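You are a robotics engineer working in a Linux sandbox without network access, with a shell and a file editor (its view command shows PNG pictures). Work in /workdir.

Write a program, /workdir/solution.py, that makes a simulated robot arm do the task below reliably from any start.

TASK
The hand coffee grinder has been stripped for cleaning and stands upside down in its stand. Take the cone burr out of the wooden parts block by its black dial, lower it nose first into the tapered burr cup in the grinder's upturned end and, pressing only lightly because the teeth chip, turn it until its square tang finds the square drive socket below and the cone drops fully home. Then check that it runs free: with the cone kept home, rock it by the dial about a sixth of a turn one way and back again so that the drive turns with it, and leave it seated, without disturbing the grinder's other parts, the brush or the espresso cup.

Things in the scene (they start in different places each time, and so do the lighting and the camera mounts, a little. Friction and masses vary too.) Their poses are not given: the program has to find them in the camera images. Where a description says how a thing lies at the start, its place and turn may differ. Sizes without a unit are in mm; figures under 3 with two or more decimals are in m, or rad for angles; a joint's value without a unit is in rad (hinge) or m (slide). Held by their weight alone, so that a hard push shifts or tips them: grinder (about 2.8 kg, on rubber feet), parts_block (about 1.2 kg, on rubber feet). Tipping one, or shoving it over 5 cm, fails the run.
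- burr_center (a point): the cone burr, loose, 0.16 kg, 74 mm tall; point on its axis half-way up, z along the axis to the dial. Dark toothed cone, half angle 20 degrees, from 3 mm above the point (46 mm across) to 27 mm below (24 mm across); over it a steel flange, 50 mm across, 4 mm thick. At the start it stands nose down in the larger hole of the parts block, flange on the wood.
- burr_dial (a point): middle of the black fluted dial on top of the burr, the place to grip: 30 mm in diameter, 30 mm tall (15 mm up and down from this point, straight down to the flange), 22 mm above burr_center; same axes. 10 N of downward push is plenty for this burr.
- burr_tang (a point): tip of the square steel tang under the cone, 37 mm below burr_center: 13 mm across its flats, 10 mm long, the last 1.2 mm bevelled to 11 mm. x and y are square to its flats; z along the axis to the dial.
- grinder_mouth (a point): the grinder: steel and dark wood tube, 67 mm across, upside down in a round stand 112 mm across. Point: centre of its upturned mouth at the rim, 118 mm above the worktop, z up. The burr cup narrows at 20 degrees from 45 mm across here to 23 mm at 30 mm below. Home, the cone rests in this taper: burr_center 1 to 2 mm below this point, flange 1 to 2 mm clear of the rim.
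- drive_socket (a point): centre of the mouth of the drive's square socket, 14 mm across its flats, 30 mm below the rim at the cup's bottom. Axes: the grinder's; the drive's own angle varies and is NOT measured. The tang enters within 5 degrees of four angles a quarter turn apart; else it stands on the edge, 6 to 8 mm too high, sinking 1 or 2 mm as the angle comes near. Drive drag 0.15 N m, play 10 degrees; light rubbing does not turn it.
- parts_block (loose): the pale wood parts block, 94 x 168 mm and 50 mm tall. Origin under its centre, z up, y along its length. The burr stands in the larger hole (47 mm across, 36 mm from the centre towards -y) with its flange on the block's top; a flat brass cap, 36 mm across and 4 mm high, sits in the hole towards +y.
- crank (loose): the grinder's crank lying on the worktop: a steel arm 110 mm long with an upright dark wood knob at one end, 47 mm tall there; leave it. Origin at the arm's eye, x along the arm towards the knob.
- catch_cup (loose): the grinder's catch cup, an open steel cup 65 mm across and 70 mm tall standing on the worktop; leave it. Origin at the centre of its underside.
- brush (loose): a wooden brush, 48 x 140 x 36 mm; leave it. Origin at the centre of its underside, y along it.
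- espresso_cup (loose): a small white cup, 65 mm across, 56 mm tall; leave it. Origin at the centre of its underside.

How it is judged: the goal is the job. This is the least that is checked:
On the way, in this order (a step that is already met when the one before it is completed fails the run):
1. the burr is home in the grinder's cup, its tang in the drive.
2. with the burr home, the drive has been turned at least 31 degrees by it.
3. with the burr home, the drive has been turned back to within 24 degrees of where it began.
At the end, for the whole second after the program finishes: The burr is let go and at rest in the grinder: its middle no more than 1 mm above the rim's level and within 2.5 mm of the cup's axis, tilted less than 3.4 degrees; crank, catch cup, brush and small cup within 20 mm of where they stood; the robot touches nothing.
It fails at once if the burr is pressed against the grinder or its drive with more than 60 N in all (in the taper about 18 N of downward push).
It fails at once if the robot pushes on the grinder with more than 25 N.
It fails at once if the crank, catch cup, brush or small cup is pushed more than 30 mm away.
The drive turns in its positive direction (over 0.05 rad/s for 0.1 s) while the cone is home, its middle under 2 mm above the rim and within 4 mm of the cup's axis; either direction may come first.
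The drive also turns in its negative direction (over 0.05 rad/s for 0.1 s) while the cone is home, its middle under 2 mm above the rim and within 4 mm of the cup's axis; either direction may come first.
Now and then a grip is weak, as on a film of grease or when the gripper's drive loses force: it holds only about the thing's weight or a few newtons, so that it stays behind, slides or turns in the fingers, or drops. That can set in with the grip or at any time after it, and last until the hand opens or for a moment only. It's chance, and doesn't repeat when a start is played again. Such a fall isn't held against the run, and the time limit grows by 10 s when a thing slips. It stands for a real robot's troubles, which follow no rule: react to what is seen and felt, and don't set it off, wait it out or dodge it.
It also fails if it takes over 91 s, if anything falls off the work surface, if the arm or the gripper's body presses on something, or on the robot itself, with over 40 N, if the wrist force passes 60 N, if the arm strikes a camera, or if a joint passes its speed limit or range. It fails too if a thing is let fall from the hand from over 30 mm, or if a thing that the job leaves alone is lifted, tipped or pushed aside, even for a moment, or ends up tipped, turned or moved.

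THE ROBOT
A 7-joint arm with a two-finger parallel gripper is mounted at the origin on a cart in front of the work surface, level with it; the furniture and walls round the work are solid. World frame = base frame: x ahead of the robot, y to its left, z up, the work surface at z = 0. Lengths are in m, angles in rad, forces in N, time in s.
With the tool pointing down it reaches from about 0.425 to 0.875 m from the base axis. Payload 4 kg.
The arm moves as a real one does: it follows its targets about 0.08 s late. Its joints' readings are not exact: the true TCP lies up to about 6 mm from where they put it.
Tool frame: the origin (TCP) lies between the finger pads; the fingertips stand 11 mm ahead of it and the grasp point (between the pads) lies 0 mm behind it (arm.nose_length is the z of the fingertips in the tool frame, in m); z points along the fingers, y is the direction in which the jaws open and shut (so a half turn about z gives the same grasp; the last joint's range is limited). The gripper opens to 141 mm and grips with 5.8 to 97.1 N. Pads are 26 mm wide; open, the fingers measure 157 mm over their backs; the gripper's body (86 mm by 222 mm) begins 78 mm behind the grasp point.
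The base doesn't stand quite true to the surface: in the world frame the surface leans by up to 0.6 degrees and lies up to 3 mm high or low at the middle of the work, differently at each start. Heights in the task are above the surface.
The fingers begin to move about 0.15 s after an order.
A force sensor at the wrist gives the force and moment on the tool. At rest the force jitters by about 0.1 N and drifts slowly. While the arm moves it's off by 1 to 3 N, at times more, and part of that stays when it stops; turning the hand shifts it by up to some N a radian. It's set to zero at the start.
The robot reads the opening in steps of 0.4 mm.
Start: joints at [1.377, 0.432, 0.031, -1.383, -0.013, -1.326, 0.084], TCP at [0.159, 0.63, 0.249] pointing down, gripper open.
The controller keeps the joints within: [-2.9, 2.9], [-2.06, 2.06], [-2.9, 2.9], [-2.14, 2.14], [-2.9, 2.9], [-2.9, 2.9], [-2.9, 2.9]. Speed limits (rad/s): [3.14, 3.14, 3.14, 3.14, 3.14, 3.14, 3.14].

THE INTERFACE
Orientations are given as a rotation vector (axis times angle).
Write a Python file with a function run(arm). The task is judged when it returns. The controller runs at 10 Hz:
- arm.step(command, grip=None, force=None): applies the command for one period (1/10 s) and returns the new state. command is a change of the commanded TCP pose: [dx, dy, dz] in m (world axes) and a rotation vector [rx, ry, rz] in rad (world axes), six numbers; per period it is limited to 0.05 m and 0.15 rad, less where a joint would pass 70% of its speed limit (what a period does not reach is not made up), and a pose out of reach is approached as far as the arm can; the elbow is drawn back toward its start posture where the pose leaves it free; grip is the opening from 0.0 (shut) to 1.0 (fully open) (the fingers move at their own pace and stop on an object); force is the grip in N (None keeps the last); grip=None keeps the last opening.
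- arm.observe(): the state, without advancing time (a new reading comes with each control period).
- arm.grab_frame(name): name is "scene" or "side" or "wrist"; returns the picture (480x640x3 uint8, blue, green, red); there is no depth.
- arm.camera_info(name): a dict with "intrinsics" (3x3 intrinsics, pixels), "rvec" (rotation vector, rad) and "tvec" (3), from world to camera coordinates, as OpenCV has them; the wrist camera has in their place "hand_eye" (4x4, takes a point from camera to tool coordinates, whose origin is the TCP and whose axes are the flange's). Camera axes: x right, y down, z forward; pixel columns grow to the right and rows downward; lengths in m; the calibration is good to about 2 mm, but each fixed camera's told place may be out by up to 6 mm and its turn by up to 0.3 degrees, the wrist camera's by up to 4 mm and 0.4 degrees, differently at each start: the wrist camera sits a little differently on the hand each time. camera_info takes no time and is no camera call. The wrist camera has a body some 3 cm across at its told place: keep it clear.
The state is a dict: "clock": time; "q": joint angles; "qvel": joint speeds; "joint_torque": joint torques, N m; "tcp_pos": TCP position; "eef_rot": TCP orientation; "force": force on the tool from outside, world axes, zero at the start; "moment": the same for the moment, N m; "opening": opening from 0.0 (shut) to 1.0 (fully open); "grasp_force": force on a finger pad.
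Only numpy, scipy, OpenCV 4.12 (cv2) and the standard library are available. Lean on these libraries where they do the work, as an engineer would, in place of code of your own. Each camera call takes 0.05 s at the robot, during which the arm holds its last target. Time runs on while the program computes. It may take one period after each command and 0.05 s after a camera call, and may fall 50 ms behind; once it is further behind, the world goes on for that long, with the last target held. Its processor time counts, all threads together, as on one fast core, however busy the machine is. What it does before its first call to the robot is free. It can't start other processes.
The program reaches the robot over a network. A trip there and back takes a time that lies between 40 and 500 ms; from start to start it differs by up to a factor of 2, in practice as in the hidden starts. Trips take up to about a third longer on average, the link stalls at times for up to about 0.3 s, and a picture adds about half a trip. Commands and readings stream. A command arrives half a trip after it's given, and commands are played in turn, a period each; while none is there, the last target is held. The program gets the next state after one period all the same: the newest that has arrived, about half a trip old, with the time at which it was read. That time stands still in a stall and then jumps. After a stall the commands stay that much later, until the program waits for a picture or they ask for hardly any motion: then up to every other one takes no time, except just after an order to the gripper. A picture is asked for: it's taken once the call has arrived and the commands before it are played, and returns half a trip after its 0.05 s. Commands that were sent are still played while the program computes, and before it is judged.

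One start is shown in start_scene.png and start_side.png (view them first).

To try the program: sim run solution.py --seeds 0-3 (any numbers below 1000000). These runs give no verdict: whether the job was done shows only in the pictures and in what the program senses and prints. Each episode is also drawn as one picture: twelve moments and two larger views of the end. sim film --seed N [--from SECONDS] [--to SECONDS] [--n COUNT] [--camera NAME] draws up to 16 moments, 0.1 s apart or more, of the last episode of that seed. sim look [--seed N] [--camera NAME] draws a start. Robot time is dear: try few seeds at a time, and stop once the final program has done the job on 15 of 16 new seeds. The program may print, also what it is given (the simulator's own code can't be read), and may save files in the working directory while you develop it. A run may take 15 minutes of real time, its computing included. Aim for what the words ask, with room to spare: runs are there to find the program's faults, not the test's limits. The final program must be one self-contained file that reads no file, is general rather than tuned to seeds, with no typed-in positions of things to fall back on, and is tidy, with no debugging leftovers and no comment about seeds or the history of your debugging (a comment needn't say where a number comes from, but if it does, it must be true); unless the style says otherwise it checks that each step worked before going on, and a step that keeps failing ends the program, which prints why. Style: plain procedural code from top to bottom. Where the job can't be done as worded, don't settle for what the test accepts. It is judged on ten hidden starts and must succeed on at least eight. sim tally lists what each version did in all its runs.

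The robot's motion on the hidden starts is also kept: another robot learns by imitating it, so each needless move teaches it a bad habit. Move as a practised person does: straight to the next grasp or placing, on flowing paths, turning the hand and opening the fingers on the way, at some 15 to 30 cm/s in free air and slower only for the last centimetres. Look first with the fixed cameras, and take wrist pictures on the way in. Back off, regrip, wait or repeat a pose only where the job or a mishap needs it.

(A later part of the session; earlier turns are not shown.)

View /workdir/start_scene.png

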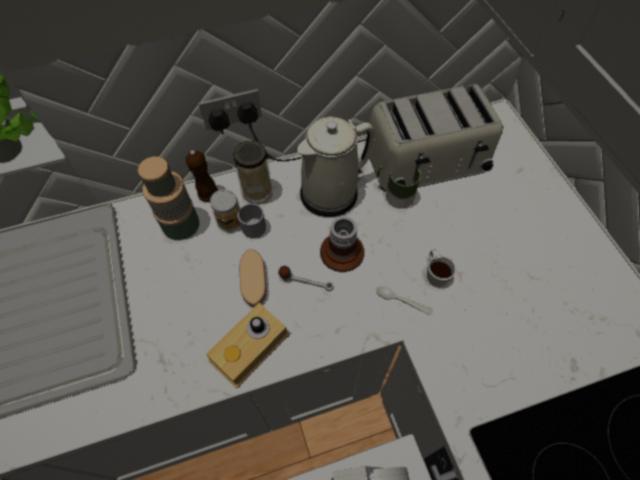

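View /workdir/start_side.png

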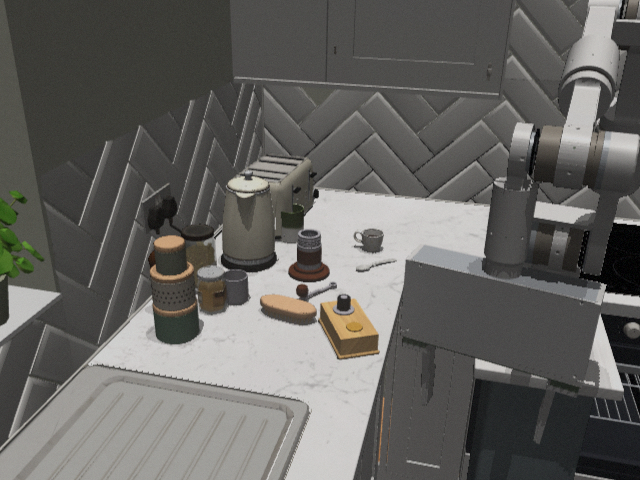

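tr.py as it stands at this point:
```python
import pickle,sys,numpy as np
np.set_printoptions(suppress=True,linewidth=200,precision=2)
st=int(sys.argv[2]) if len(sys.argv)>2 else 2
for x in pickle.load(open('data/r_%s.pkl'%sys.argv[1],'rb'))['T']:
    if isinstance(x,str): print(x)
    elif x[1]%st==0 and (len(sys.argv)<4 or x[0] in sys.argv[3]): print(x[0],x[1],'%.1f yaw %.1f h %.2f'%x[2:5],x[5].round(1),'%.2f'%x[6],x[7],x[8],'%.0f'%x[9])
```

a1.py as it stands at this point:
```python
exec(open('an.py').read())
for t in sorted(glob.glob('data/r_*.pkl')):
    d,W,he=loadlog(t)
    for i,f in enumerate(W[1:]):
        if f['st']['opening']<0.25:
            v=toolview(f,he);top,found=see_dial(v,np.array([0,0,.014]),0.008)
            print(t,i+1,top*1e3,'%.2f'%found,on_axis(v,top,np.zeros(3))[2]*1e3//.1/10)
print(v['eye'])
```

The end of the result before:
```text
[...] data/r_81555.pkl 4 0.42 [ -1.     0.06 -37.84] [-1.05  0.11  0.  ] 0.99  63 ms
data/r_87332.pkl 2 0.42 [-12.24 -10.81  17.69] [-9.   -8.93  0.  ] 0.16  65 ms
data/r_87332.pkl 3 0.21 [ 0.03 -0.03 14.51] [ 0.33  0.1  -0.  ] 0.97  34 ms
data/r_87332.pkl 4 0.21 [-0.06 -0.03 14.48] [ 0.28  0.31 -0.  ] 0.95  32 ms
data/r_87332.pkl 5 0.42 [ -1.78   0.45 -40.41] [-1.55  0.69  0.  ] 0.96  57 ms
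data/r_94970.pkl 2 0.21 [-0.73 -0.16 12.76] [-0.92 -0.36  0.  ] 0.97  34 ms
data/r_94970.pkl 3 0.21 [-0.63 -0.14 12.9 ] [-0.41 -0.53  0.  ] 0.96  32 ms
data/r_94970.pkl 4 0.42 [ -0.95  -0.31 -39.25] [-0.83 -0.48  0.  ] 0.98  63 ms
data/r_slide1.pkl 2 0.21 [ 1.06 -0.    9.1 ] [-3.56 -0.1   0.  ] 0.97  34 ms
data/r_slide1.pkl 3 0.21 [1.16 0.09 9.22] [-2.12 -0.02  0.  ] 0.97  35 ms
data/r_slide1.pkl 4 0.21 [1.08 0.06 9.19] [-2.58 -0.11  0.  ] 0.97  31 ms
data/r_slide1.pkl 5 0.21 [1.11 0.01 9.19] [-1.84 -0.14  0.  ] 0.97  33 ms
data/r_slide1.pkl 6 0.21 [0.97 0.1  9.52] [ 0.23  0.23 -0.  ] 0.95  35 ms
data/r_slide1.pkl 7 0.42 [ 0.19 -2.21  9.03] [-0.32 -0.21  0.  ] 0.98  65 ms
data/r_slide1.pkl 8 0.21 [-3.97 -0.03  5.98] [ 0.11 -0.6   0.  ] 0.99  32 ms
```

```bash
cd /workdir && cat > inj.py <<'E'

_once=set()
def _fire(k):
    if k in MODE and k not in _once: _once.add(k); dbg('INJECT',k); return True
_gd=grip_dial
def grip_dial(bot,top,yaw):
    if _fire('high'):
        off=turned([0.0015,0,0.007],yaw); r=_gd(bot,top+off,yaw); return r
    return _gd(bot,top,yaw)
_sm=see_mouth
def see_mouth(v,g):
    m,f=_sm(v,g)
    if 'drop' in MODE: _once.add('armed')
    return (m+[0.0014,-0.0014,0] if _fire('lat') else m),f
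_send=send
_st={}
def send(bot,p,yaw,grip=None,force=None):
    t=_T[-1] if _T and not isinstance(_T[-1],str) else None
    if grip is None:
        if t and t[0]=='P' and t[3]>-40 and _fire('slide'): grip=0.222
        if t and t[0]=='R' and abs(t[7][1])>25 and _fire('turn'): grip=0.222
        if t and t[0]=='R' and 'far' in _once and abs(t[7][1])<35 and _fire('turnback'): grip=0.222
        if t and t[0]=='R' and abs(t[7][1])>50: _once.add('far')
        if 'armed' in _once and p[2]<0.172 and _fire('drop'): grip=0.24;_st['n']=5
        elif _st.get('n'):
            _st['n']-=1
            if not _st['n']: grip=0.0
    return _send(bot,p,yaw,grip,force)
_r2=run
def run(arm):
    _once.clear();_st.clear();_r2(arm)
E
cat > go.sh <<'E'
#!/bin/bash
# go.sh seeds "modes"
cd /workdir; (cat src.py logwrap.py; [ -n "$2" ] && echo "MODE='$2'.split()" && cat inj.py) > dev.py; sim run dev.py --seeds $1 | grep -v "drawn\|printed"
E
chmod +x go.sh; ./go.sh 20 "high turn"; ./go.sh 21 "slide turnback"
```

```text
seed 20: ran (81.93 s, 0.32 s of it while the program computed)
  peaks (forces smoothed over 0.04 s; joint_speed as a share of its limit): {'wrist_N': 11.55, 'joint_speed': 0.23}
    [0.8 k0] coarse 0.93 [0.54 0.11] 0.93
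    [0.9 k0] [ 0.49 -0.15] 0.80
    [4.9 k36] burr [529.89 105.31  80.82] 0.92
    [4.9 k36] INJECT high
    [9.1 k76] mouth [ 482.98 -144.49  113.13] 1.00 [ 3.09  5.2  -1.69]
    [9.1 k76] hold False -3.63 0.76 lean [-4.12 -1.31  0.  ] raw [-1.61  1.54 -8.66]
    The burr shifted in the fingers on the way; gripping it again in the cup.
    [11.7 k99] regrip [ 4.94  7.03 41.83] [ 5.98  5.99 -0.  ] 0.86
    [21.0 k192] seat False [-0.59  0.75 43.64]
    [21.2 k192] hold True 0.95 0.96 lean [-1.03  0.5   0.  ] raw [-1.32 -1.55 -3.4 ]
    [30.8 k288] seat False [-0.9  -0.21 44.03]
    [31.0 k288] hold True 0.40 0.94 lean [ 0.47  0.64 -0.  ] raw [-0.39  0.16 -0.48]
    [44.7 k425] seat False [-0.27  0.5  43.62]
    [45.1 k425] hold True -0.18 0.95 lean [ 0.68  0.93 -0.  ] raw [-0.47 -1.32 -3.22]
    [60.2 k576] seat True [-0.    0.46 36.07]
    [60.5 k576] hold True 0.59 0.93 lean [ 0.11  0.11 -0.  ] raw [ 0.11 -0.09  0.89]
    [62.8 k599] INJECT turn
    The drive did not follow the dial; gripping it again.
    [64.7 k616] regrip [-1.23 -1.72 32.25] [-1.56 -2.99  0.  ] 0.93
    [67.0 k639] seat True [-0.01  0.   35.44]
    [67.3 k639] hold False 0.58 0.87 lean [-3.11 -2.33  0.  ] raw [-1.79 -1.21 -4.15]
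    The dial slipped in the fingers; gripping it again in the cup.
    [67.9 k643] regrip [-1.11 -0.67 32.9 ] [-2.79 -1.9   0.  ] 0.84
    [69.7 k661] seat True [-0.01 -0.01 35.45]
    [69.9 k661] hold False 0.53 0.85 lean [-3.75 -2.61  0.  ] raw [-2.02 -1.59 -5.14]
    The dial slipped in the fingers; gripping it again in the cup.
    [70.7 k666] regrip [-0.99 -0.95 32.64] [-2.88 -1.88  0.  ] 0.88
    [72.7 k686] seat True [-0.01  0.01 35.44]
    [72.9 k686] hold False 0.31 0.88 lean [-3.46 -2.56  0.  ] raw [-1.81 -1.41 -4.75]
    The dial slipped in the fingers; gripping it again in the cup.
    [73.7 k691] regrip [-0.85 -0.78 32.77] [-2.4  -2.04  0.  ] 0.92
    [75.5 k709] seat True [ 0.    0.   35.42]
    [75.7 k709] hold False 0.39 0.86 lean [-2.98 -2.38  0.  ] raw [-1.6  -1.31 -4.18]
    The dial slipped in the fingers; gripping it again in the cup.
    [76.3 k713] regrip [-1.14 -0.9  32.62] [-2.4  -2.25  0.  ] 0.93
    [78.3 k733] seat True [ 0.   -0.01 35.42]
    [78.6 k733] hold False 0.08 0.85 lean [-3.02 -2.45  0.  ] raw [-1.42 -1.28 -4.14]
    The dial slipped in the fingers; gripping it again in the cup.
    [79.2 k737] regrip [-1.08 -0.95 32.48] [-2.45 -2.24  0.  ] 0.92
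    Stopped: the tang does not find the drive's socket.
    P dur 65.1 yaw -45..37 maxFz 12.3 maxlat 4.8 maxM 0.13 h 35.4..44.7 touch [43.9]
    R dur 3.4 yaw -23..45 maxFz 4.4 maxlat 1.2 maxM 0.18 h 36.2..36.8 touch [36.2]
    rock load est 28 drive 0..34 end 34
    log 75577 q4 -1.92
1 run
seed 21: ran (45.97 s, 0.14 s of it while the program computed)
  peaks (forces smoothed over 0.04 s; joint_speed as a share of its limit): {'wrist_N': 9.15, 'joint_speed': 0.29}
    [0.8 k0] coarse 0.93 [0.63 0.08] 0.91
    [0.9 k0] [ 0.47 -0.23] 0.75
    [5.0 k38] burr [627.35  77.88  79.67] 1.00
    [9.7 k82] mouth [ 467.21 -232.37  114.81] 0.98 [-0.14  4.74  1.14]
    [9.7 k82] hold True 1.17 0.95 lean [-0.62  0.08  0.  ] raw [-0.74  0.94 -1.44]
    [12.6 k111] INJECT slide
    [21.9 k204] seat True [ 0.05  0.06 36.09]
    [22.2 k204] hold True -0.01 0.90 lean [-0.51 -0.26  0.  ] raw [0.22 0.65 0.37]
    The drive did not follow the dial; gripping it again.
    [24.9 k228] regrip [ 0.58  0.88 36.64] [ 0.29 -0.22  0.  ] 0.96
    [27.3 k253] seat True [ 0.   -0.07 35.38]
    [27.6 k253] hold True 1.03 0.96 lean [ 0.14  0.49 -0.  ] raw [-0.14 -0.48  0.58]
    [33.6 k313] INJECT turnback
    The drive did not follow the dial; gripping it again.
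    [35.7 k331] regrip [-1.05 -2.87 36.58] [ 0.01  0.95 -0.  ] 0.98
    [37.5 k349] seat True [-0.16 -0.12 35.42]
    [37.8 k349] hold False -3.26 0.94 lean [ 0.01  0.08 -0.  ] raw [1.81 2.38 0.75]
    The dial slipped in the fingers; gripping it again in the cup.
    [38.6 k354] regrip [ 2.23  3.36 36.24] [-0.37 -0.1   0.  ] 0.95
    [40.4 k372] seat True [ 0.06 -0.01 35.41]
    [40.7 k372] hold True 1.64 0.94 lean [-0.1   0.63  0.  ] raw [-0.36 -0.92  0.9 ]
    [44.6 k408] end -0.91 -3.17 [-1.29  0.8   0.  ] 0.97
    The burr is home and the drive ran free both ways.
    P dur 29.0 yaw -46..-5 maxFz 9.8 maxlat 4.5 maxM 0.03 h 35.4..48.3 touch [45.5]
    R dur 20.4 yaw -8..-26 maxFz 5.9 maxlat 7.7 maxM 0.30 h 35.7..36.6 touch [36.1]
    rock load est 35 drive 0..58 end 4
    log 62791 q4 -1.87
1 run
```

```bash
cd /workdir && cp data/r_75577.pkl data/r_s20.pkl; cp data/r_62791.pkl data/r_s21.pkl; python - <<'E'
import pickle,cv2,numpy as np
o=[]
for t,ii in [('s20',(2,3,4)),('s20',(7,8,9)),('s21',(5,6,7))]:
    d=pickle.load(open('/workdir/data/r_%s.pkl'%t,'rb'))
    F=[f['im'] for f in d['F'] if f['name']=='wrist']
    o.append(np.hstack([cv2.resize(np.clip(F[i][210:350,250:410]*1.5,0,255).astype('uint8'),None,fx=4,fy=4,interpolation=cv2.INTER_CUBIC) for i in ii]))
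cv2.imwrite('/workdir/o.png',np.vstack(o))
E
python tr.py s21 2 | sed -n '1,12p;56,200p' | cut -c1-110
```

View /workdir/o.png

```text
[0.8 k0] coarse 0.93 [0.63 0.08] 0.91
[0.9 k0] [ 0.47 -0.23] 0.75
[5.0 k38] burr [627.35  77.88  79.67] 1.00
[9.7 k82] mouth [ 467.21 -232.37  114.81] 0.98 [-0.14  4.74  1.14]
[9.7 k82] hold True 1.17 0.95 lean [-0.62  0.08  0.  ] raw [-0.74  0.94 -1.44]
P 98 11.3 yaw -46.1 h 48.34 [-0.1 -0.3 -0. ] 0.02 [0. 0.] [0.18 0.5 ] 18
P 100 11.5 yaw -46.1 h 46.91 [-0.3  0.2 -0.2] 0.00 [0. 0.] [-0.02  0.22] 18
P 102 11.7 yaw -46.1 h 45.81 [-0.2  0.1  2.7] 0.01 [0. 0.] [-0.03  0.01] 18
P 104 11.9 yaw -46.1 h 45.34 [-1.1  0.6  8. ] 0.00 [0. 0.] [ 0.22 -0.24] 18
P 106 12.1 yaw -45.5 h 45.17 [-1.2  0.9  9.8] 0.01 [0. 0.] [ 0.34 -0.32] 18
P 108 12.3 yaw -43.7 h 45.45 [-1.6  0.8  4.1] -0.01 [-0.01  0.01] [ 0.37 -0.16] 18
P 110 12.5 yaw -40.9 h 45.69 [-0.3  0.4  2.3] -0.01 [-0.01  0.01] [ 0.3  -0.01] 18
P 196 21.1 yaw -8.1 h 36.51 [0.5 1.7 3.3] 0.01 [-0.01  0.02] [0.03 0.08] 1
P 198 21.3 yaw -8.1 h 36.35 [0.4 1.6 3.5] 0.02 [-0.    0.04] [0.03 0.07] 1
P 200 21.5 yaw -8.1 h 36.23 [0.2 1.9 3.4] 0.02 [0.   0.08] [0.04 0.07] 1
P 202 21.7 yaw -8.1 h 36.12 [0.1 2.  3.5] 0.02 [0.01 0.13] [0.05 0.07] 1
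[21.9 k204] seat True [ 0.05  0.06 36.09]
[22.2 k204] hold True -0.01 0.90 lean [-0.51 -0.26  0.  ] raw [0.22 0.65 0.37]
R 204 22.2 yaw -8.1 h 36.08 [0.3 2.  3.8] 0.02 [1.31 0.  ] [0. 0.] 1
R 206 22.4 yaw -8.1 h 36.08 [0.6 1.6 3.4] 0.00 [0.93 0.  ] [-0.03  0.01] 1
R 208 22.6 yaw -7.1 h 36.08 [1.4 2.6 3.7] -0.01 [0.68 0.  ] [ 0.17 -0.06] 2
R 210 22.8 yaw -5.2 h 35.98 [0.6 2.1 5.9] -0.05 [0.77 0.  ] [-0.14  0.09] 2
R 212 23.0 yaw -3.1 h 36.21 [0.5 1.3 0.7] 0.00 [0.42 0.  ] [-0.12  0.01] 1
R 214 23.2 yaw -1.4 h 36.62 [0.6 1.  1.3] -0.00 [0.19 0.  ] [-0.12  0.  ] 1
R 216 23.4 yaw 0.6 h 36.60 [0.9 1.8 1.9] -0.01 [0.1 0. ] [ 0.4  -0.01] 1
R 218 23.6 yaw 3.7 h 36.37 [0.6 1.9 2.4] -0.01 [0.1 0. ] [0.49 0.  ] 1
R 220 23.8 yaw 8.6 h 36.19 [0.7 1.6 1.2] -0.00 [0.03 0.  ] [ 0.19 -0.01] 1
R 222 24.0 yaw 14.3 h 36.17 [1.  0.9 2. ] -0.01 [0.01 0.  ] [-0.05 -0.05] 1
[24.9 k228] regrip [ 0.58  0.88 36.64] [ 0.29 -0.22  0.  ] 0.96
P 246 26.6 yaw 2.8 h 35.51 [-0.8 -2.5  1.2] 0.02 [-0.05 -0.14] [0.08 0.07] 18
P 248 26.9 yaw 2.8 h 35.42 [0.  0.1 5. ] 0.02 [-0.06 -0.19] [ 0.01 -0.04] 18
P 250 27.1 yaw 2.8 h 35.39 [0.1 0.2 6.2] 0.01 [-0.06 -0.19] [ 0.   -0.07] 18
[27.3 k253] seat True [ 0.   -0.07 35.38]
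[27.6 k253] hold True 1.03 0.96 lean [ 0.14  0.49 -0.  ] raw [-0.14 -0.48  0.58]
R 254 27.7 yaw 2.7 h 35.71 [-0.1 -0.6  4.6] 0.02 [1.17 0.  ] [-0.25 -0.55] 18
R 256 27.9 yaw 2.9 h 35.72 [-0.9 -1.6  3.3] -0.06 [0.87 0.  ] [-0.21 -0.5 ] 18
R 258 28.1 yaw 4.8 h 35.75 [-0.7 -1.9  1.6] -0.06 [0.6 0. ] [-0.16 -0.49] 18
R 260 28.3 yaw 6.9 h 36.43 [-0.7 -1.5 -0.2] -0.02 [0.25 0.  ] [ 0.04 -0.29] 18
R 262 28.5 yaw 9.0 h 36.59 [-1.5 -2.4  1. ] -0.01 [0.08 0.  ] [ 0.09 -0.3 ] 18
R 264 28.7 yaw 10.7 h 36.24 [-0.9 -2.5  1.9] -0.02 [0.04 0.  ] [-0.05 -0.36] 18
R 266 28.9 yaw 12.0 h 35.99 [-0.9 -2.2  2.2] -0.05 [0.03 0.  ] [-0.12 -0.41] 18
R 268 29.1 yaw 14.8 h 35.92 [-0.8 -1.9  3.1] -0.19 [0.09 2.78] [-0.16 -0.43] 18
R 270 29.3 yaw 19.5 h 35.91 [-0.6 -1.7  2.9] -0.22 [0.16 7.47] [-0.17 -0.44] 18
R 272 29.5 yaw 25.1 h 35.94 [-0.2 -2.2  2.6] -0.22 [ 0.16 13.11] [-0.2  -0.48] 18
R 274 29.7 yaw 30.8 h 35.94 [ 0.5 -2.3  1.7] -0.23 [ 0.1  18.82] [-0.21 -0.49] 18
R 276 29.9 yaw 36.5 h 35.93 [ 0.4 -1.9  2.7] -0.24 [ 0.13 24.54] [-0.22 -0.52] 18
R 278 30.1 yaw 42.2 h 35.93 [ 0.3 -2.   2.2] -0.25 [ 0.13 30.26] [-0.23 -0.56] 18
R 280 30.3 yaw 48.0 h 35.94 [ 0.9 -2.2  1.8] -0.26 [ 0.08 35.98] [-0.24 -0.58] 18
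R 282 30.5 yaw 53.6 h 35.94 [ 1.4 -1.8  2.5] -0.27 [ 0.11 41.59] [-0.24 -0.64] 18
R 284 30.7 yaw 58.5 h 35.94 [ 1.  -1.7  2.3] -0.26 [ 0.11 46.53] [-0.24 -0.67] 18
R 286 30.9 yaw 62.5 h 35.94 [ 1.3 -2.   2.3] -0.27 [ 0.1  50.54] [-0.24 -0.68] 18
R 288 31.1 yaw 65.9 h 35.93 [ 1.5 -2.   3. ] -0.26 [ 0.15 53.93] [-0.24 -0.75] 18
R 290 31.3 yaw 68.4 h 35.93 [ 0.8 -1.3  2.4] -0.30 [-0.18 56.46] [-0.22 -0.77] 18
R 292 31.5 yaw 70.1 h 35.96 [ 1.1 -1.7  0.8] -0.29 [-0.12 58.1 ] [-0.23 -0.78] 18
R 294 31.7 yaw 69.6 h 36.04 [ 0.5 -3.1 -1.7] 0.01 [-0.21 58.19] [-0.32 -0.81] 18
R 296 31.9 yaw 67.7 h 36.00 [-0.1 -3.3  2.1] 0.08 [-0.12 58.19] [-0.32 -0.77] 18
R 298 32.1 yaw 65.5 h 35.99 [-0.  -2.7  3.7] 0.09 [ 0.07 58.19] [-0.26 -0.72] 18
R 300 32.3 yaw 63.4 h 35.95 [-0.8 -2.4  4. ] 0.10 [ 0.24 57.04] [-0.24 -0.7 ] 18
R 302 32.5 yaw 61.2 h 35.94 [-0.5 -2.7  3.8] 0.10 [ 0.36 57.04] [-0.23 -0.67] 18
R 304 32.7 yaw 59.1 h 35.96 [-0.3 -3.6  3.8] 0.09 [ 0.4  55.98] [-0.22 -0.64] 18
R 306 32.9 yaw 56.0 h 35.97 [-0.3 -4.1  3.4] 0.16 [ 0.38 52.91] [-0.25 -0.66] 18
R 308 33.1 yaw 51.2 h 35.99 [-0.8 -4.2  3.7] 0.25 [ 0.37 48.1 ] [-0.27 -0.64] 18
R 310 33.3 yaw 45.5 h 35.98 [-1.1 -3.3  3.9] 0.22 [ 0.38 42.4 ] [-0.26 -0.61] 18
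R 312 33.5 yaw 39.8 h 35.98 [-1.2 -3.6  4.3] 0.24 [ 0.44 36.67] [-0.26 -0.6 ] 18
[33.6 k313] INJECT turnback
R 314 33.7 yaw 34.1 h 35.98 [-0.6 -3.8  2.8] 0.22 [ 0.34 30.94] [-0.24 -0.56] 18
R 316 33.9 yaw 28.3 h 35.98 [-1.2 -3.1  3.9] 0.20 [ 0.38 25.21] [-0.23 -0.55] 18
R 318 34.1 yaw 22.3 h 35.66 [ 0.6 -3.1  1.7] -0.00 [ 0.22 25.21] [2.13 1.13] 2
R 320 34.3 yaw 17.4 h 35.78 [ 2.9 -5.3 -0.8] 0.05 [ 0.04 25.21] [3.25 1.43] 3
R 322 34.5 yaw 12.1 h 35.88 [ 5.  -5.8 -0.8] 0.09 [-0.1  25.21] [4.48 1.45] 3
R 324 34.7 yaw 6.8 h 36.01 [ 4.6 -5.4  1.4] 0.07 [-0.13 25.21] [4.96 0.99] 3
[35.7 k331] regrip [-1.05 -2.87 36.58] [ 0.01  0.95 -0.  ] 0.98
P 344 37.0 yaw -5.0 h 35.47 [-2.3  3.6  4.8] 0.01 [-0.09  0.14] [-0.15 -0.29] 18
P 346 37.2 yaw -5.0 h 35.46 [-3.2  3.1  6.1] 0.02 [-0.32  0.35] [-0.1  -0.26] 18
[37.5 k349] seat True [-0.16 -0.12 35.42]
[37.8 k349] hold False -3.26 0.94 lean [ 0.01  0.08 -0.  ] raw [1.81 2.38 0.75]
[38.6 k354] regrip [ 2.23  3.36 36.24] [-0.37 -0.1   0.  ] 0.95
P 368 40.0 yaw -5.3 h 35.48 [-0.3 -2.3  3.5] -0.01 [-0.02 -0.07] [0.08 0.04] 18
P 370 40.2 yaw -5.3 h 35.44 [-0.6 -1.3  5.4] -0.00 [-0.04 -0.13] [ 0.06 -0.01] 18
[40.4 k372] seat True [ 0.06 -0.01 35.41]
[40.7 k372] hold True 1.64 0.94 lean [-0.1   0.63  0.  ] raw [-0.36 -0.92  0.9 ]
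R 372 40.7 yaw -5.3 h 35.94 [-0.6 -2.1  3.5] -0.01 [ 0.39 25.21] [-0.46 -0.91] 18
R 374 40.9 yaw -5.3 h 35.96 [-0.6 -2.   2.2] -0.01 [ 0.28 25.21] [-0.46 -0.92] 18
R 376 41.1 yaw -6.1 h 36.00 [-0.7 -2.4  1.6] 0.11 [ 0.14 24.59] [-0.45 -0.85] 18
R 378 41.3 yaw -8.1 h 36.09 [-1.1 -3.2 -1.5] 0.20 [-0.04 22.57] [-0.44 -0.8 ] 18
R 380 41.5 yaw -10.3 h 36.20 [ 1.1 -4.9 -4.9] 0.20 [-0.3  20.39] [-0.57 -0.74] 18
R 382 41.7 yaw -12.4 h 36.23 [ 0.8 -5.2 -5.3] 0.22 [-0.5 18.3] [-0.6  -0.72] 18
R 384 41.9 yaw -14.5 h 36.18 [ 0.6 -5.1 -3.4] 0.20 [-0.54 16.21] [-0.56 -0.74] 18
R 386 42.1 yaw -17.5 h 36.09 [-0.8 -4.2  0.5] 0.19 [-0.4  13.19] [-0.42 -0.78] 18
R 388 42.3 yaw -21.6 h 36.06 [-1.6 -3.5  1.2] 0.17 [-0.26  9.11] [-0.38 -0.8 ] 18
R 390 42.5 yaw -25.0 h 36.06 [-1.6 -3.3  1.3] 0.17 [-0.18  5.69] [-0.37 -0.84] 18
[44.6 k408] end -0.91 -3.17 [-1.29  0.8   0.  ] 0.97
```

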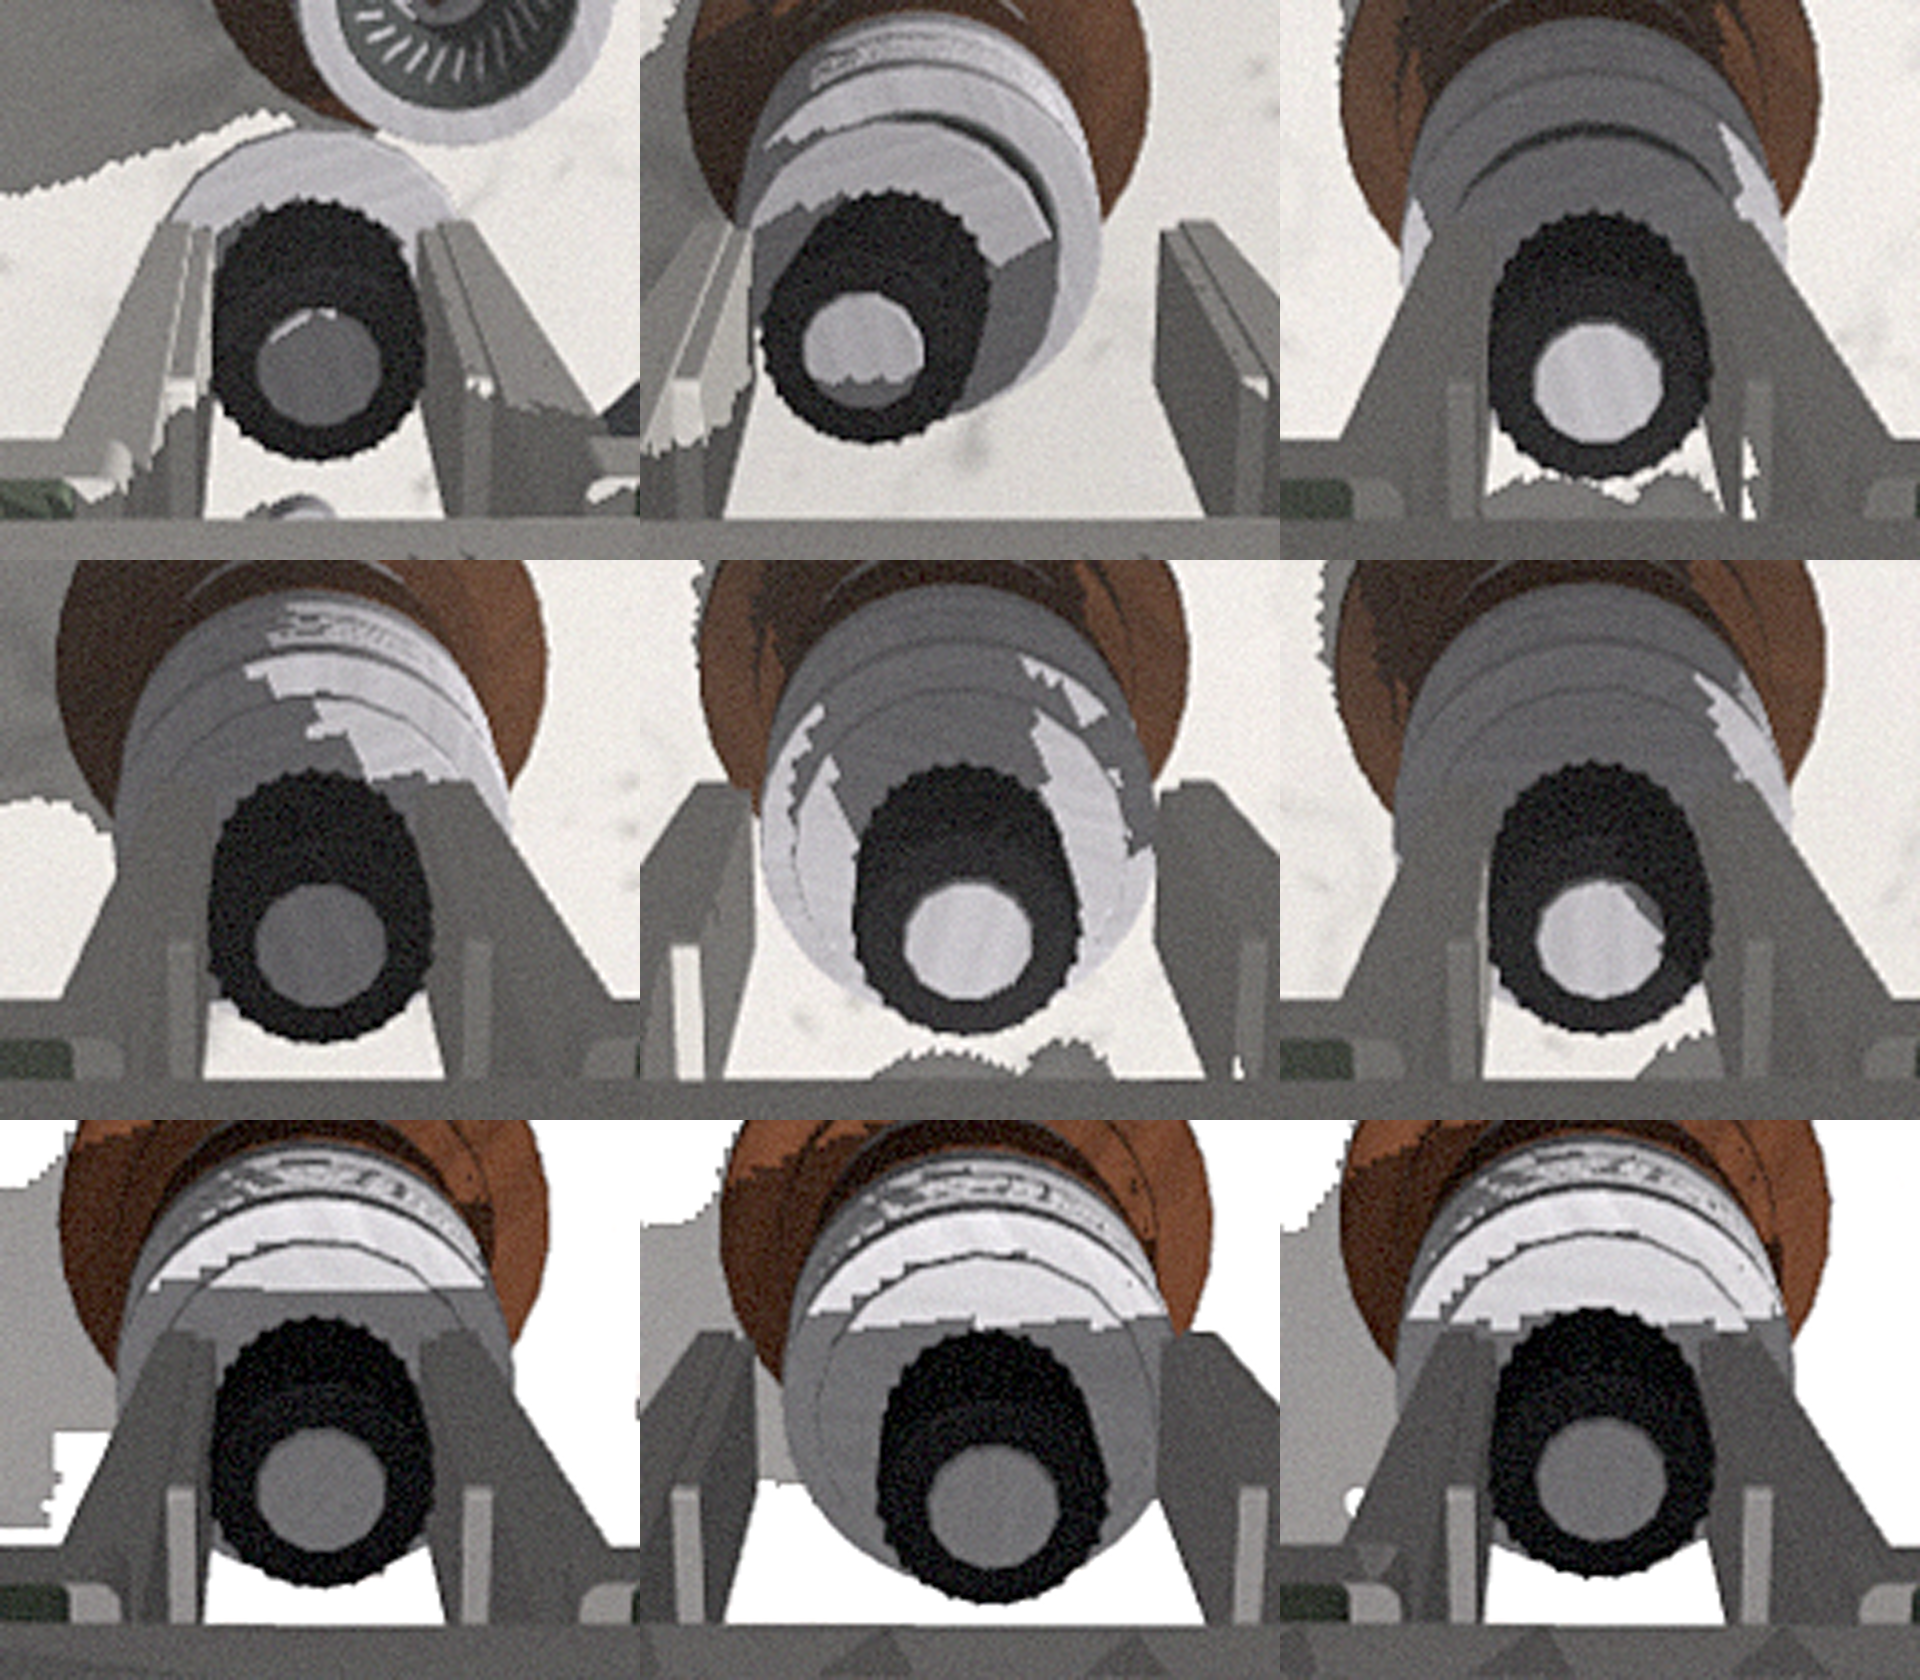

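```bash
cd /workdir && cat > a4.py <<'E'
exec(open('an.py').read())
import sys
def see3(view, guess, reach, P):
    front = facing_angle(view, guess)
    cap = arc(P['rc'], 0, front+P['a'], front+2*np.pi-P['a'], 50, GREY)
    foot = arc(P['rf'], -0.030, front + 1.1, front - 1.1, 40, GREY)
    cur=[cap,foot]
    if P['far']: cur.append(arc(P['far'],-0.0005,front+np.pi+1.2,front+np.pi-1.2,40,GREY))
    across = np.arange(-reach, reach + 0.0001, 0.001)
    shift, _ = fit_edges(view, [arc(0.0084,0,0,6.2,40,GREY)], guess, grid(across, across, [-0.018, -0.009, 0, 0.006]), np.full(3, 0.02))
    tilts = np.arange(-0.25, 0.251, 0.025)
    x, found = fit_edges(view, cur, guess + shift, grid([0], [0], [0], tilts, tilts, [0]), np.array([0.01, 0.01, 0.01, 0.1, 0.1, 0.001]))
    return guess + shift + x[:3], np.cross(x[3:], BURR_HEIGHT * UP), found
Ps=[dict(rc=.00839,a=.1,rf=.0141,far=0),dict(rc=.00825,a=1.3,rf=.0141,far=0),dict(rc=.00825,a=1.3,rf=.0141,far=.0146)]
for t in sorted(glob.glob('data/r_*.pkl')):
    if '57504' in t or '75577' in t or '62791' in t: continue
    d,W,he=loadlog(t)
    for i,f in enumerate(W[2:]):
        v=toolview(f,he)
        far=i==len(W)-3 and f['st']['opening']>.25 and 's20' not in t
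        o=''
        for P in Ps:
            top,lean,fo=see3(v,np.array([0,0,-.036 if far else .014]),0.008 if f['st']['opening']<.25 else .014,P)
            o+=' | %5.1f %5.1f %5.1f  L %4.1f %4.1f %.2f'%(*(top*1e3),*(lean[:2]*1e3),fo)
        print('%-8s'%t[7:-4],'%2d'%(i+2),'%.2f'%f['st']['opening'],'%3d'%f['im'][290:305,322:338].mean(),o)
E
python a4.py
```

```text
106004    2 0.21  76  |  -0.2  -0.1  15.0  L -0.9 -0.1 0.91 |   0.4  -0.1  16.4  L -0.5 -0.1 0.93 |  -3.7  -0.5   8.9  L -5.6 -0.6 0.86
106004    3 0.21  72  |  -0.0  -0.0  15.3  L -0.4 -0.5 0.94 |   0.4  -0.0  16.5  L -0.2 -0.5 0.94 |  -3.8  -0.4   8.6  L -5.5 -1.1 0.86
106004    4 0.42  85  |  -0.7  -0.0 -37.5  L -1.0 -0.7 0.96 |  -0.3   0.0 -36.0  L -0.9 -0.7 0.97 |  -2.7  -0.2 -42.0  L -3.4 -1.0 0.96
60995     2 0.21  52  |   0.1  -0.1  15.4  L -0.3 -0.4 0.98 |   0.4  -0.1  16.3  L -0.3 -0.5 0.98 |  -5.1  -0.5   6.3  L -7.1 -0.8 0.91
60995     3 0.21  46  |   0.1  -0.0  15.3  L -0.1 -0.7 0.97 |   0.4  -0.1  16.2  L -0.1 -0.8 0.98 |  -4.4  -0.4   7.5  L -5.9 -1.1 0.90
60995     4 0.42  95  |   0.5  -0.4 -37.2  L -0.5 -0.8 1.00 |   1.1  -0.4 -35.5  L -0.2 -0.9 1.00 |   1.1  -0.4 -35.3  L -0.2 -0.9 0.82
64260     2 0.21  70  |  -0.1   0.0  14.1  L  0.2  0.1 0.96 |   0.2   0.0  15.1  L  0.2  0.0 0.96 |  -4.9  -0.2   5.6  L -6.0 -0.2 0.88
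64260     3 0.21  66  |  -0.0   0.1  14.2  L  0.3  0.0 0.97 |   0.2   0.1  15.2  L  0.3  0.0 0.97 |  -3.9  -0.1   7.4  L -4.8 -0.3 0.89
64260     4 0.42 147  |  -0.2  -0.2 -37.4  L -0.1 -0.4 0.99 |   0.4  -0.2 -35.3  L  0.3 -0.5 1.00 |  -2.4  -0.4 -42.4  L -2.7 -0.6 0.95
66106     2 0.21  74  |  -0.4   0.0  13.8  L -0.1  0.2 0.98 |  -0.2   0.1  14.6  L -0.3  0.2 0.99 |  -5.8  -0.3   4.2  L -7.2 -0.3 0.90
66106     3 0.21 103  |  -0.2   0.2  14.2  L  0.2  0.4 0.99 |  -0.7   0.2  13.8  L -0.9  0.3 0.99 |  -4.8  -0.1   6.0  L -5.9 -0.1 0.92
66106     4 0.42  52  |   0.0  -1.5 -30.8  L  0.3 -0.6 0.97 |   0.1  -1.5 -30.2  L -0.1 -0.6 0.98 |  -3.1  -1.8 -37.9  L -3.5 -0.9 0.98
70985     2 0.21  67  |   0.5  -0.0  15.6  L  0.5 -0.1 0.91 |   1.3   0.1  17.4  L  1.1  0.0 0.94 |  -3.7  -0.4   8.3  L -5.0 -0.7 0.85
70985     3 0.21  67  |   0.3   0.0  15.2  L  0.6 -0.1 0.93 |   1.5   0.1  17.7  L  1.8  0.0 0.94 |  -2.8  -0.2   9.7  L -3.6 -0.3 0.85
70985     4 0.42 134  |  -0.7  -0.0 -36.8  L -0.0  0.2 0.98 |   0.1   0.1 -34.4  L  0.5  0.2 0.98 |  -2.3  -0.2 -40.6  L -2.0 -0.1 0.97
71186     2 0.21  45  |   0.5  -0.1  16.1  L -0.4 -0.6 0.96 |   1.5  -0.1  18.3  L  0.5 -0.6 0.96 |  -4.4  -0.4   7.4  L -6.8 -1.0 0.86
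71186     3 0.21  42  |   0.5  -0.1  15.9  L  0.2 -0.7 0.96 |   1.0  -0.1  17.1  L  0.4 -0.7 0.96 |  -2.5  -0.3  10.5  L -3.9 -0.9 0.90
71186     4 0.42 107  |   0.0  -0.2 -35.5  L -0.2 -0.6 0.99 |   0.9  -0.2 -32.8  L  0.5 -0.5 1.00 |   2.0  -0.1 -29.9  L  1.6 -0.4 0.69
78695     2 0.21  48  |   0.7  -0.0  15.7  L  0.3 -0.2 0.99 |   1.7   0.1  17.9  L  1.3 -0.1 1.00 |  -4.6  -0.5   6.3  L -6.5 -1.0 0.87
78695     3 0.21  42  |   0.4   0.0  15.1  L  0.4 -0.6 0.97 |   1.5   0.1  17.4  L  1.4 -0.4 0.98 |  -3.4  -0.4   8.4  L -4.6 -1.2 0.90
78695     4 0.42  67  |   3.0  -1.8 -35.6  L  0.0 -0.7 0.98 |   3.8  -1.7 -33.0  L  0.7 -0.6 0.98 |   0.5  -2.1 -41.6  L -2.9 -1.0 0.92
80602     2 0.21 111  |  -0.4   0.1  14.1  L -0.8  0.4 0.96 |   0.2   0.1  15.6  L -0.4  0.3 0.97 |  -4.7  -0.3   6.4  L -6.5 -0.0 0.89
80602     3 0.21  95  |  -0.2   0.2  14.4  L -0.7  0.3 0.98 |   0.2   0.2  15.7  L -0.4  0.3 0.98 |  -4.5  -0.2   6.7  L -6.4 -0.1 0.87
80602     4 0.42 148  |  -0.1   0.7 -37.8  L -1.1  0.1 1.00 |   0.4   0.7 -36.1  L -0.9  0.0 1.00 |  -2.5   0.5 -43.6  L -4.0 -0.2 0.97
81555     2 0.21  77  |   0.0  -0.0  14.7  L -0.4 -0.4 0.96 |   0.5  -0.0  16.1  L -0.2 -0.3 0.97 |  -3.2  -0.3   8.8  L -4.7 -0.6 0.94
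81555     3 0.21  76  |   0.1  -0.0  14.9  L  0.0 -0.0 0.96 |   0.6   0.0  16.2  L  0.3 -0.0 0.97 |  -2.4  -0.2  10.4  L -3.3 -0.3 0.88
81555     4 0.42 144  |  -1.0   0.1 -37.8  L -1.0  0.1 0.99 |  -0.2   0.1 -35.3  L -0.4  0.2 1.00 |  -2.1   0.0 -40.6  L -2.5  0.1 0.98
87332     2 0.42  68  | -12.8 -10.5  16.6  L -7.4 -14.5 0.17 |  -9.8 -11.1  21.4  L -3.7 -17.2 0.16 |  -3.5  -9.7  31.2  L  4.2 -14.5 0.10
87332     3 0.21  63  |   0.1  -0.0  14.7  L  0.4  0.1 0.94 |   1.1   0.0  16.8  L  1.3  0.1 0.97 |  -3.2  -0.2   8.9  L -3.9 -0.1 0.92
87332     4 0.21  63  |  -0.1  -0.0  14.5  L  0.3  0.3 0.96 |   1.1   0.0  17.0  L  1.5  0.3 0.97 |  -3.6  -0.2   8.2  L -4.4  0.1 0.90
87332     5 0.42  73  |  -1.8   0.5 -40.4  L -1.6  0.7 0.96 |  -0.7   0.5 -37.4  L -0.7  0.8 0.92 |  -1.8   0.4 -40.3  L -1.8  0.7 0.94
94970     2 0.21  90  |  -0.7  -0.2  12.9  L -0.9 -0.4 0.97 |   0.0  -0.1  14.6  L -0.3 -0.3 0.98 |  -4.2  -0.5   6.2  L -5.5 -0.7 0.92
94970     3 0.21  89  |  -0.6  -0.1  12.9  L -0.4 -0.5 0.96 |   0.0  -0.1  14.6  L  0.1 -0.6 0.96 |  -3.1  -0.4   8.3  L -3.8 -0.9 0.86
94970     4 0.42 213  |  -0.9  -0.3 -39.2  L -0.8 -0.5 0.98 |   0.3  -0.2 -35.6  L  0.3 -0.4 0.99 |  -1.4  -0.4 -40.2  L -1.5 -0.5 0.88
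s20       2 0.21  66  |  -1.9  -0.0   6.5  L -1.4 -0.5 0.84 |  -0.8   0.1   8.9  L -0.4 -0.3 0.84 |  -5.4  -0.3  -0.0  L -5.8 -0.7 0.82
s20       3 0.42  34  |  -1.6  13.0   1.5  L -0.2  8.2 0.83 |  -0.5  12.9   3.9  L  0.7  8.2 0.81 |  -3.0  13.0  -1.4  L -2.1  8.0 0.80
s20       4 0.21 118  |  -2.0   0.3  11.2  L -0.1  1.1 0.96 |  -0.6   0.4  14.1  L  1.4  1.1 0.96 |  -4.5   0.1   6.8  L -3.3  0.9 0.90
s20       5 0.21  75  |  -0.8   0.2  14.3  L -0.2  0.7 0.94 |   0.6   0.4  17.1  L  1.2  0.9 0.93 |  -4.0   0.0   8.5  L -4.5  0.6 0.90
s20       6 0.21 117  |  -1.8  -0.0  11.8  L  1.2 -0.2 0.96 |  -0.4   0.1  14.7  L  2.6 -0.2 0.94 |  -4.1  -0.2   7.8  L -1.8 -0.4 0.90
s20       7 0.21  60  |  -0.3   0.0  15.8  L  0.0  0.1 0.93 |   0.7   0.1  18.0  L  1.0  0.2 0.92 |  -4.1  -0.2   8.9  L -5.0 -0.2 0.82
s20       8 0.42 121  |  -2.0  -1.1  10.6  L -3.4 -0.4 0.91 |  -0.6  -1.0  13.5  L -2.0 -0.3 0.92 |  -3.9  -1.2   7.2  L -5.9 -0.6 0.92
s20       9 0.21 120  |  -2.0  -0.1  10.3  L -3.6 -0.2 0.89 |  -1.8  -0.1  11.0  L -3.8 -0.2 0.94 |  -4.3  -0.2   6.2  L -6.8 -0.3 0.97
s20      10 0.42 125  |  -1.2  -0.0  11.0  L -3.4  0.2 0.83 |   0.1   0.1  13.9  L -1.9  0.4 0.88 |  -3.2  -0.1   7.3  L -6.0  0.2 0.83
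s20      11 0.21 121  |  -2.5  -0.0   8.9  L -4.5  0.1 0.88 |  -1.9  -0.1  10.5  L -4.1 -0.2 0.96 |  -4.1  -0.2   6.2  L -6.8 -0.4 0.96
s20      12 0.42 126  |  -1.3  -0.2  10.7  L -3.5  0.3 0.86 |   0.1  -0.1  13.7  L -1.9  0.4 0.87 |  -3.0  -0.2   7.6  L -5.8  0.3 0.85
s20      13 0.21 122  |  -2.6  -0.0   8.5  L -4.5  0.0 0.88 |  -1.7  -0.0  10.5  L -3.7 -0.2 0.96 |  -4.0  -0.2   6.1  L -6.5 -0.4 0.97
s20      14 0.42 127  |  -1.3  -0.2  10.4  L -3.2 -0.1 0.91 |   0.0  -0.1  13.1  L -1.9 -0.0 0.93 |  -3.2  -0.2   6.8  L -5.8 -0.2 0.86
s20      15 0.21 119  |  -2.4  -0.1   9.2  L -3.6 -0.3 0.87 |  -2.6  -0.1   9.4  L -4.1 -0.4 0.92 |  -4.9  -0.3   4.8  L -7.0 -0.5 0.94
s20      16 0.42 124  |  -1.6  -0.5  10.4  L -3.3 -0.3 0.91 |  -0.3  -0.4  13.2  L -2.0 -0.1 0.94 |  -3.6  -0.6   7.0  L -5.9 -0.4 0.89
s20      17 0.21 120  |  -2.6  -0.1   8.8  L -4.1 -0.1 0.87 |  -2.6  -0.1   9.3  L -4.5 -0.3 0.93 |  -4.8  -0.3   5.1  L -7.2 -0.5 0.92
s20      18 0.42 126  |  -1.4  -0.1  10.7  L -3.3 -0.3 0.91 |  -0.1  -0.0  13.3  L -2.1 -0.1 0.91 |  -3.2  -0.2   7.3  L -5.8 -0.3 0.89
s21       2 0.21 107  |  -0.4   0.0  14.8  L -0.5 -0.4 0.96 |   0.4   0.1  16.7  L  0.2 -0.3 0.94 |  -3.6  -0.2   9.0  L -4.9 -0.8 0.86
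s21       3 0.22  72  |   0.5   0.8  17.0  L -0.5 -0.4 0.90 |   0.7   0.8  17.8  L -0.7 -0.4 0.90 |  -2.1   0.6  12.4  L -4.4 -1.0 0.80
s21       4 0.42  74  |   3.0   0.7  17.1  L  0.1 -0.3 0.96 |   3.4   0.7  18.3  L  0.3 -0.2 0.96 |  -0.4   0.4  10.9  L -4.5 -0.7 0.90
s21       5 0.21  72  |  -0.2   0.1  14.5  L  0.1  0.5 0.96 |   0.1   0.1  15.5  L  0.1  0.4 0.96 |  -3.1  -0.1   9.4  L -3.7  0.1 0.89
s21       6 0.42  53  |  -1.7  -3.9  16.5  L -0.3  1.2 0.98 |  -1.4  -3.9  17.4  L -0.4  1.1 0.98 |  -4.7  -4.3  11.3  L -4.5  0.6 0.84
s21       7 0.21  72  |   1.2   0.1  14.6  L  0.0  0.2 0.91 |   1.4   0.1  15.4  L -0.2  0.1 0.92 |  -1.3  -0.1  10.1  L -3.5 -0.3 0.82
s21       8 0.42  74  |   2.1   2.9  13.9  L -0.3 -0.1 0.96 |   2.2   2.9  14.5  L -0.5 -0.2 0.96 |  -0.2   2.8   9.8  L -3.5 -0.4 0.85
s21       9 0.21  72  |  -0.3   0.1  14.8  L -0.1  0.5 0.96 |  -0.4   0.1  15.1  L -0.6  0.4 0.97 |  -3.4  -0.1   9.4  L -4.3  0.1 0.88
s21      10 0.42  86  |  -1.6  -0.4 -38.7  L -1.5  0.0 0.96 |  -1.0  -0.3 -36.7  L -1.1  0.2 0.98 |  -2.5  -0.4 -40.6  L -2.6  0.1 0.95
slide1    2 0.21  57  |   1.1   0.0   9.1  L -3.5 -0.1 0.97 |   1.8   0.1  10.9  L -2.9 -0.0 0.97 |  -4.1  -0.4  -0.6  L -10.3 -0.5 0.87
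slide1    3 0.21  62  |   1.2   0.1   9.3  L -2.1 -0.0 0.97 |   1.9   0.1  11.0  L -1.6 -0.0 0.97 |  -4.0  -0.3  -0.5  L -8.8 -0.5 0.91
slide1    4 0.21  62  |   1.1   0.1   9.2  L -2.6 -0.1 0.97 |   2.2   0.2  11.8  L -1.5 -0.0 0.97 |  -3.9  -0.3  -0.3  L -9.1 -0.6 0.87
slide1    5 0.21  57  |   1.1   0.0   9.2  L -1.9 -0.1 0.97 |   1.6   0.1  10.6  L -1.6 -0.1 0.97 |  -4.0  -0.4  -0.5  L -8.5 -0.5 0.87
slide1    6 0.21  58  |   1.0   0.1   9.6  L  0.2  0.2 0.94 |   2.0   0.2  11.9  L  1.2  0.3 0.97 |  -2.5  -0.2   2.9  L -4.3 -0.2 0.85
slide1    7 0.42  59  |   0.2  -2.2   9.1  L -0.3 -0.2 0.98 |   1.3  -2.1  11.4  L  0.7 -0.1 0.98 |  -3.2  -2.5   2.7  L -4.7 -0.3 0.84
slide1    8 0.21  53  |  -3.9  -0.0   6.0  L  0.1 -0.6 0.99 |  -3.2   0.0   7.8  L  0.7 -0.5 0.99 |  -8.4  -0.3  -2.1  L -5.5 -1.0 0.88
```

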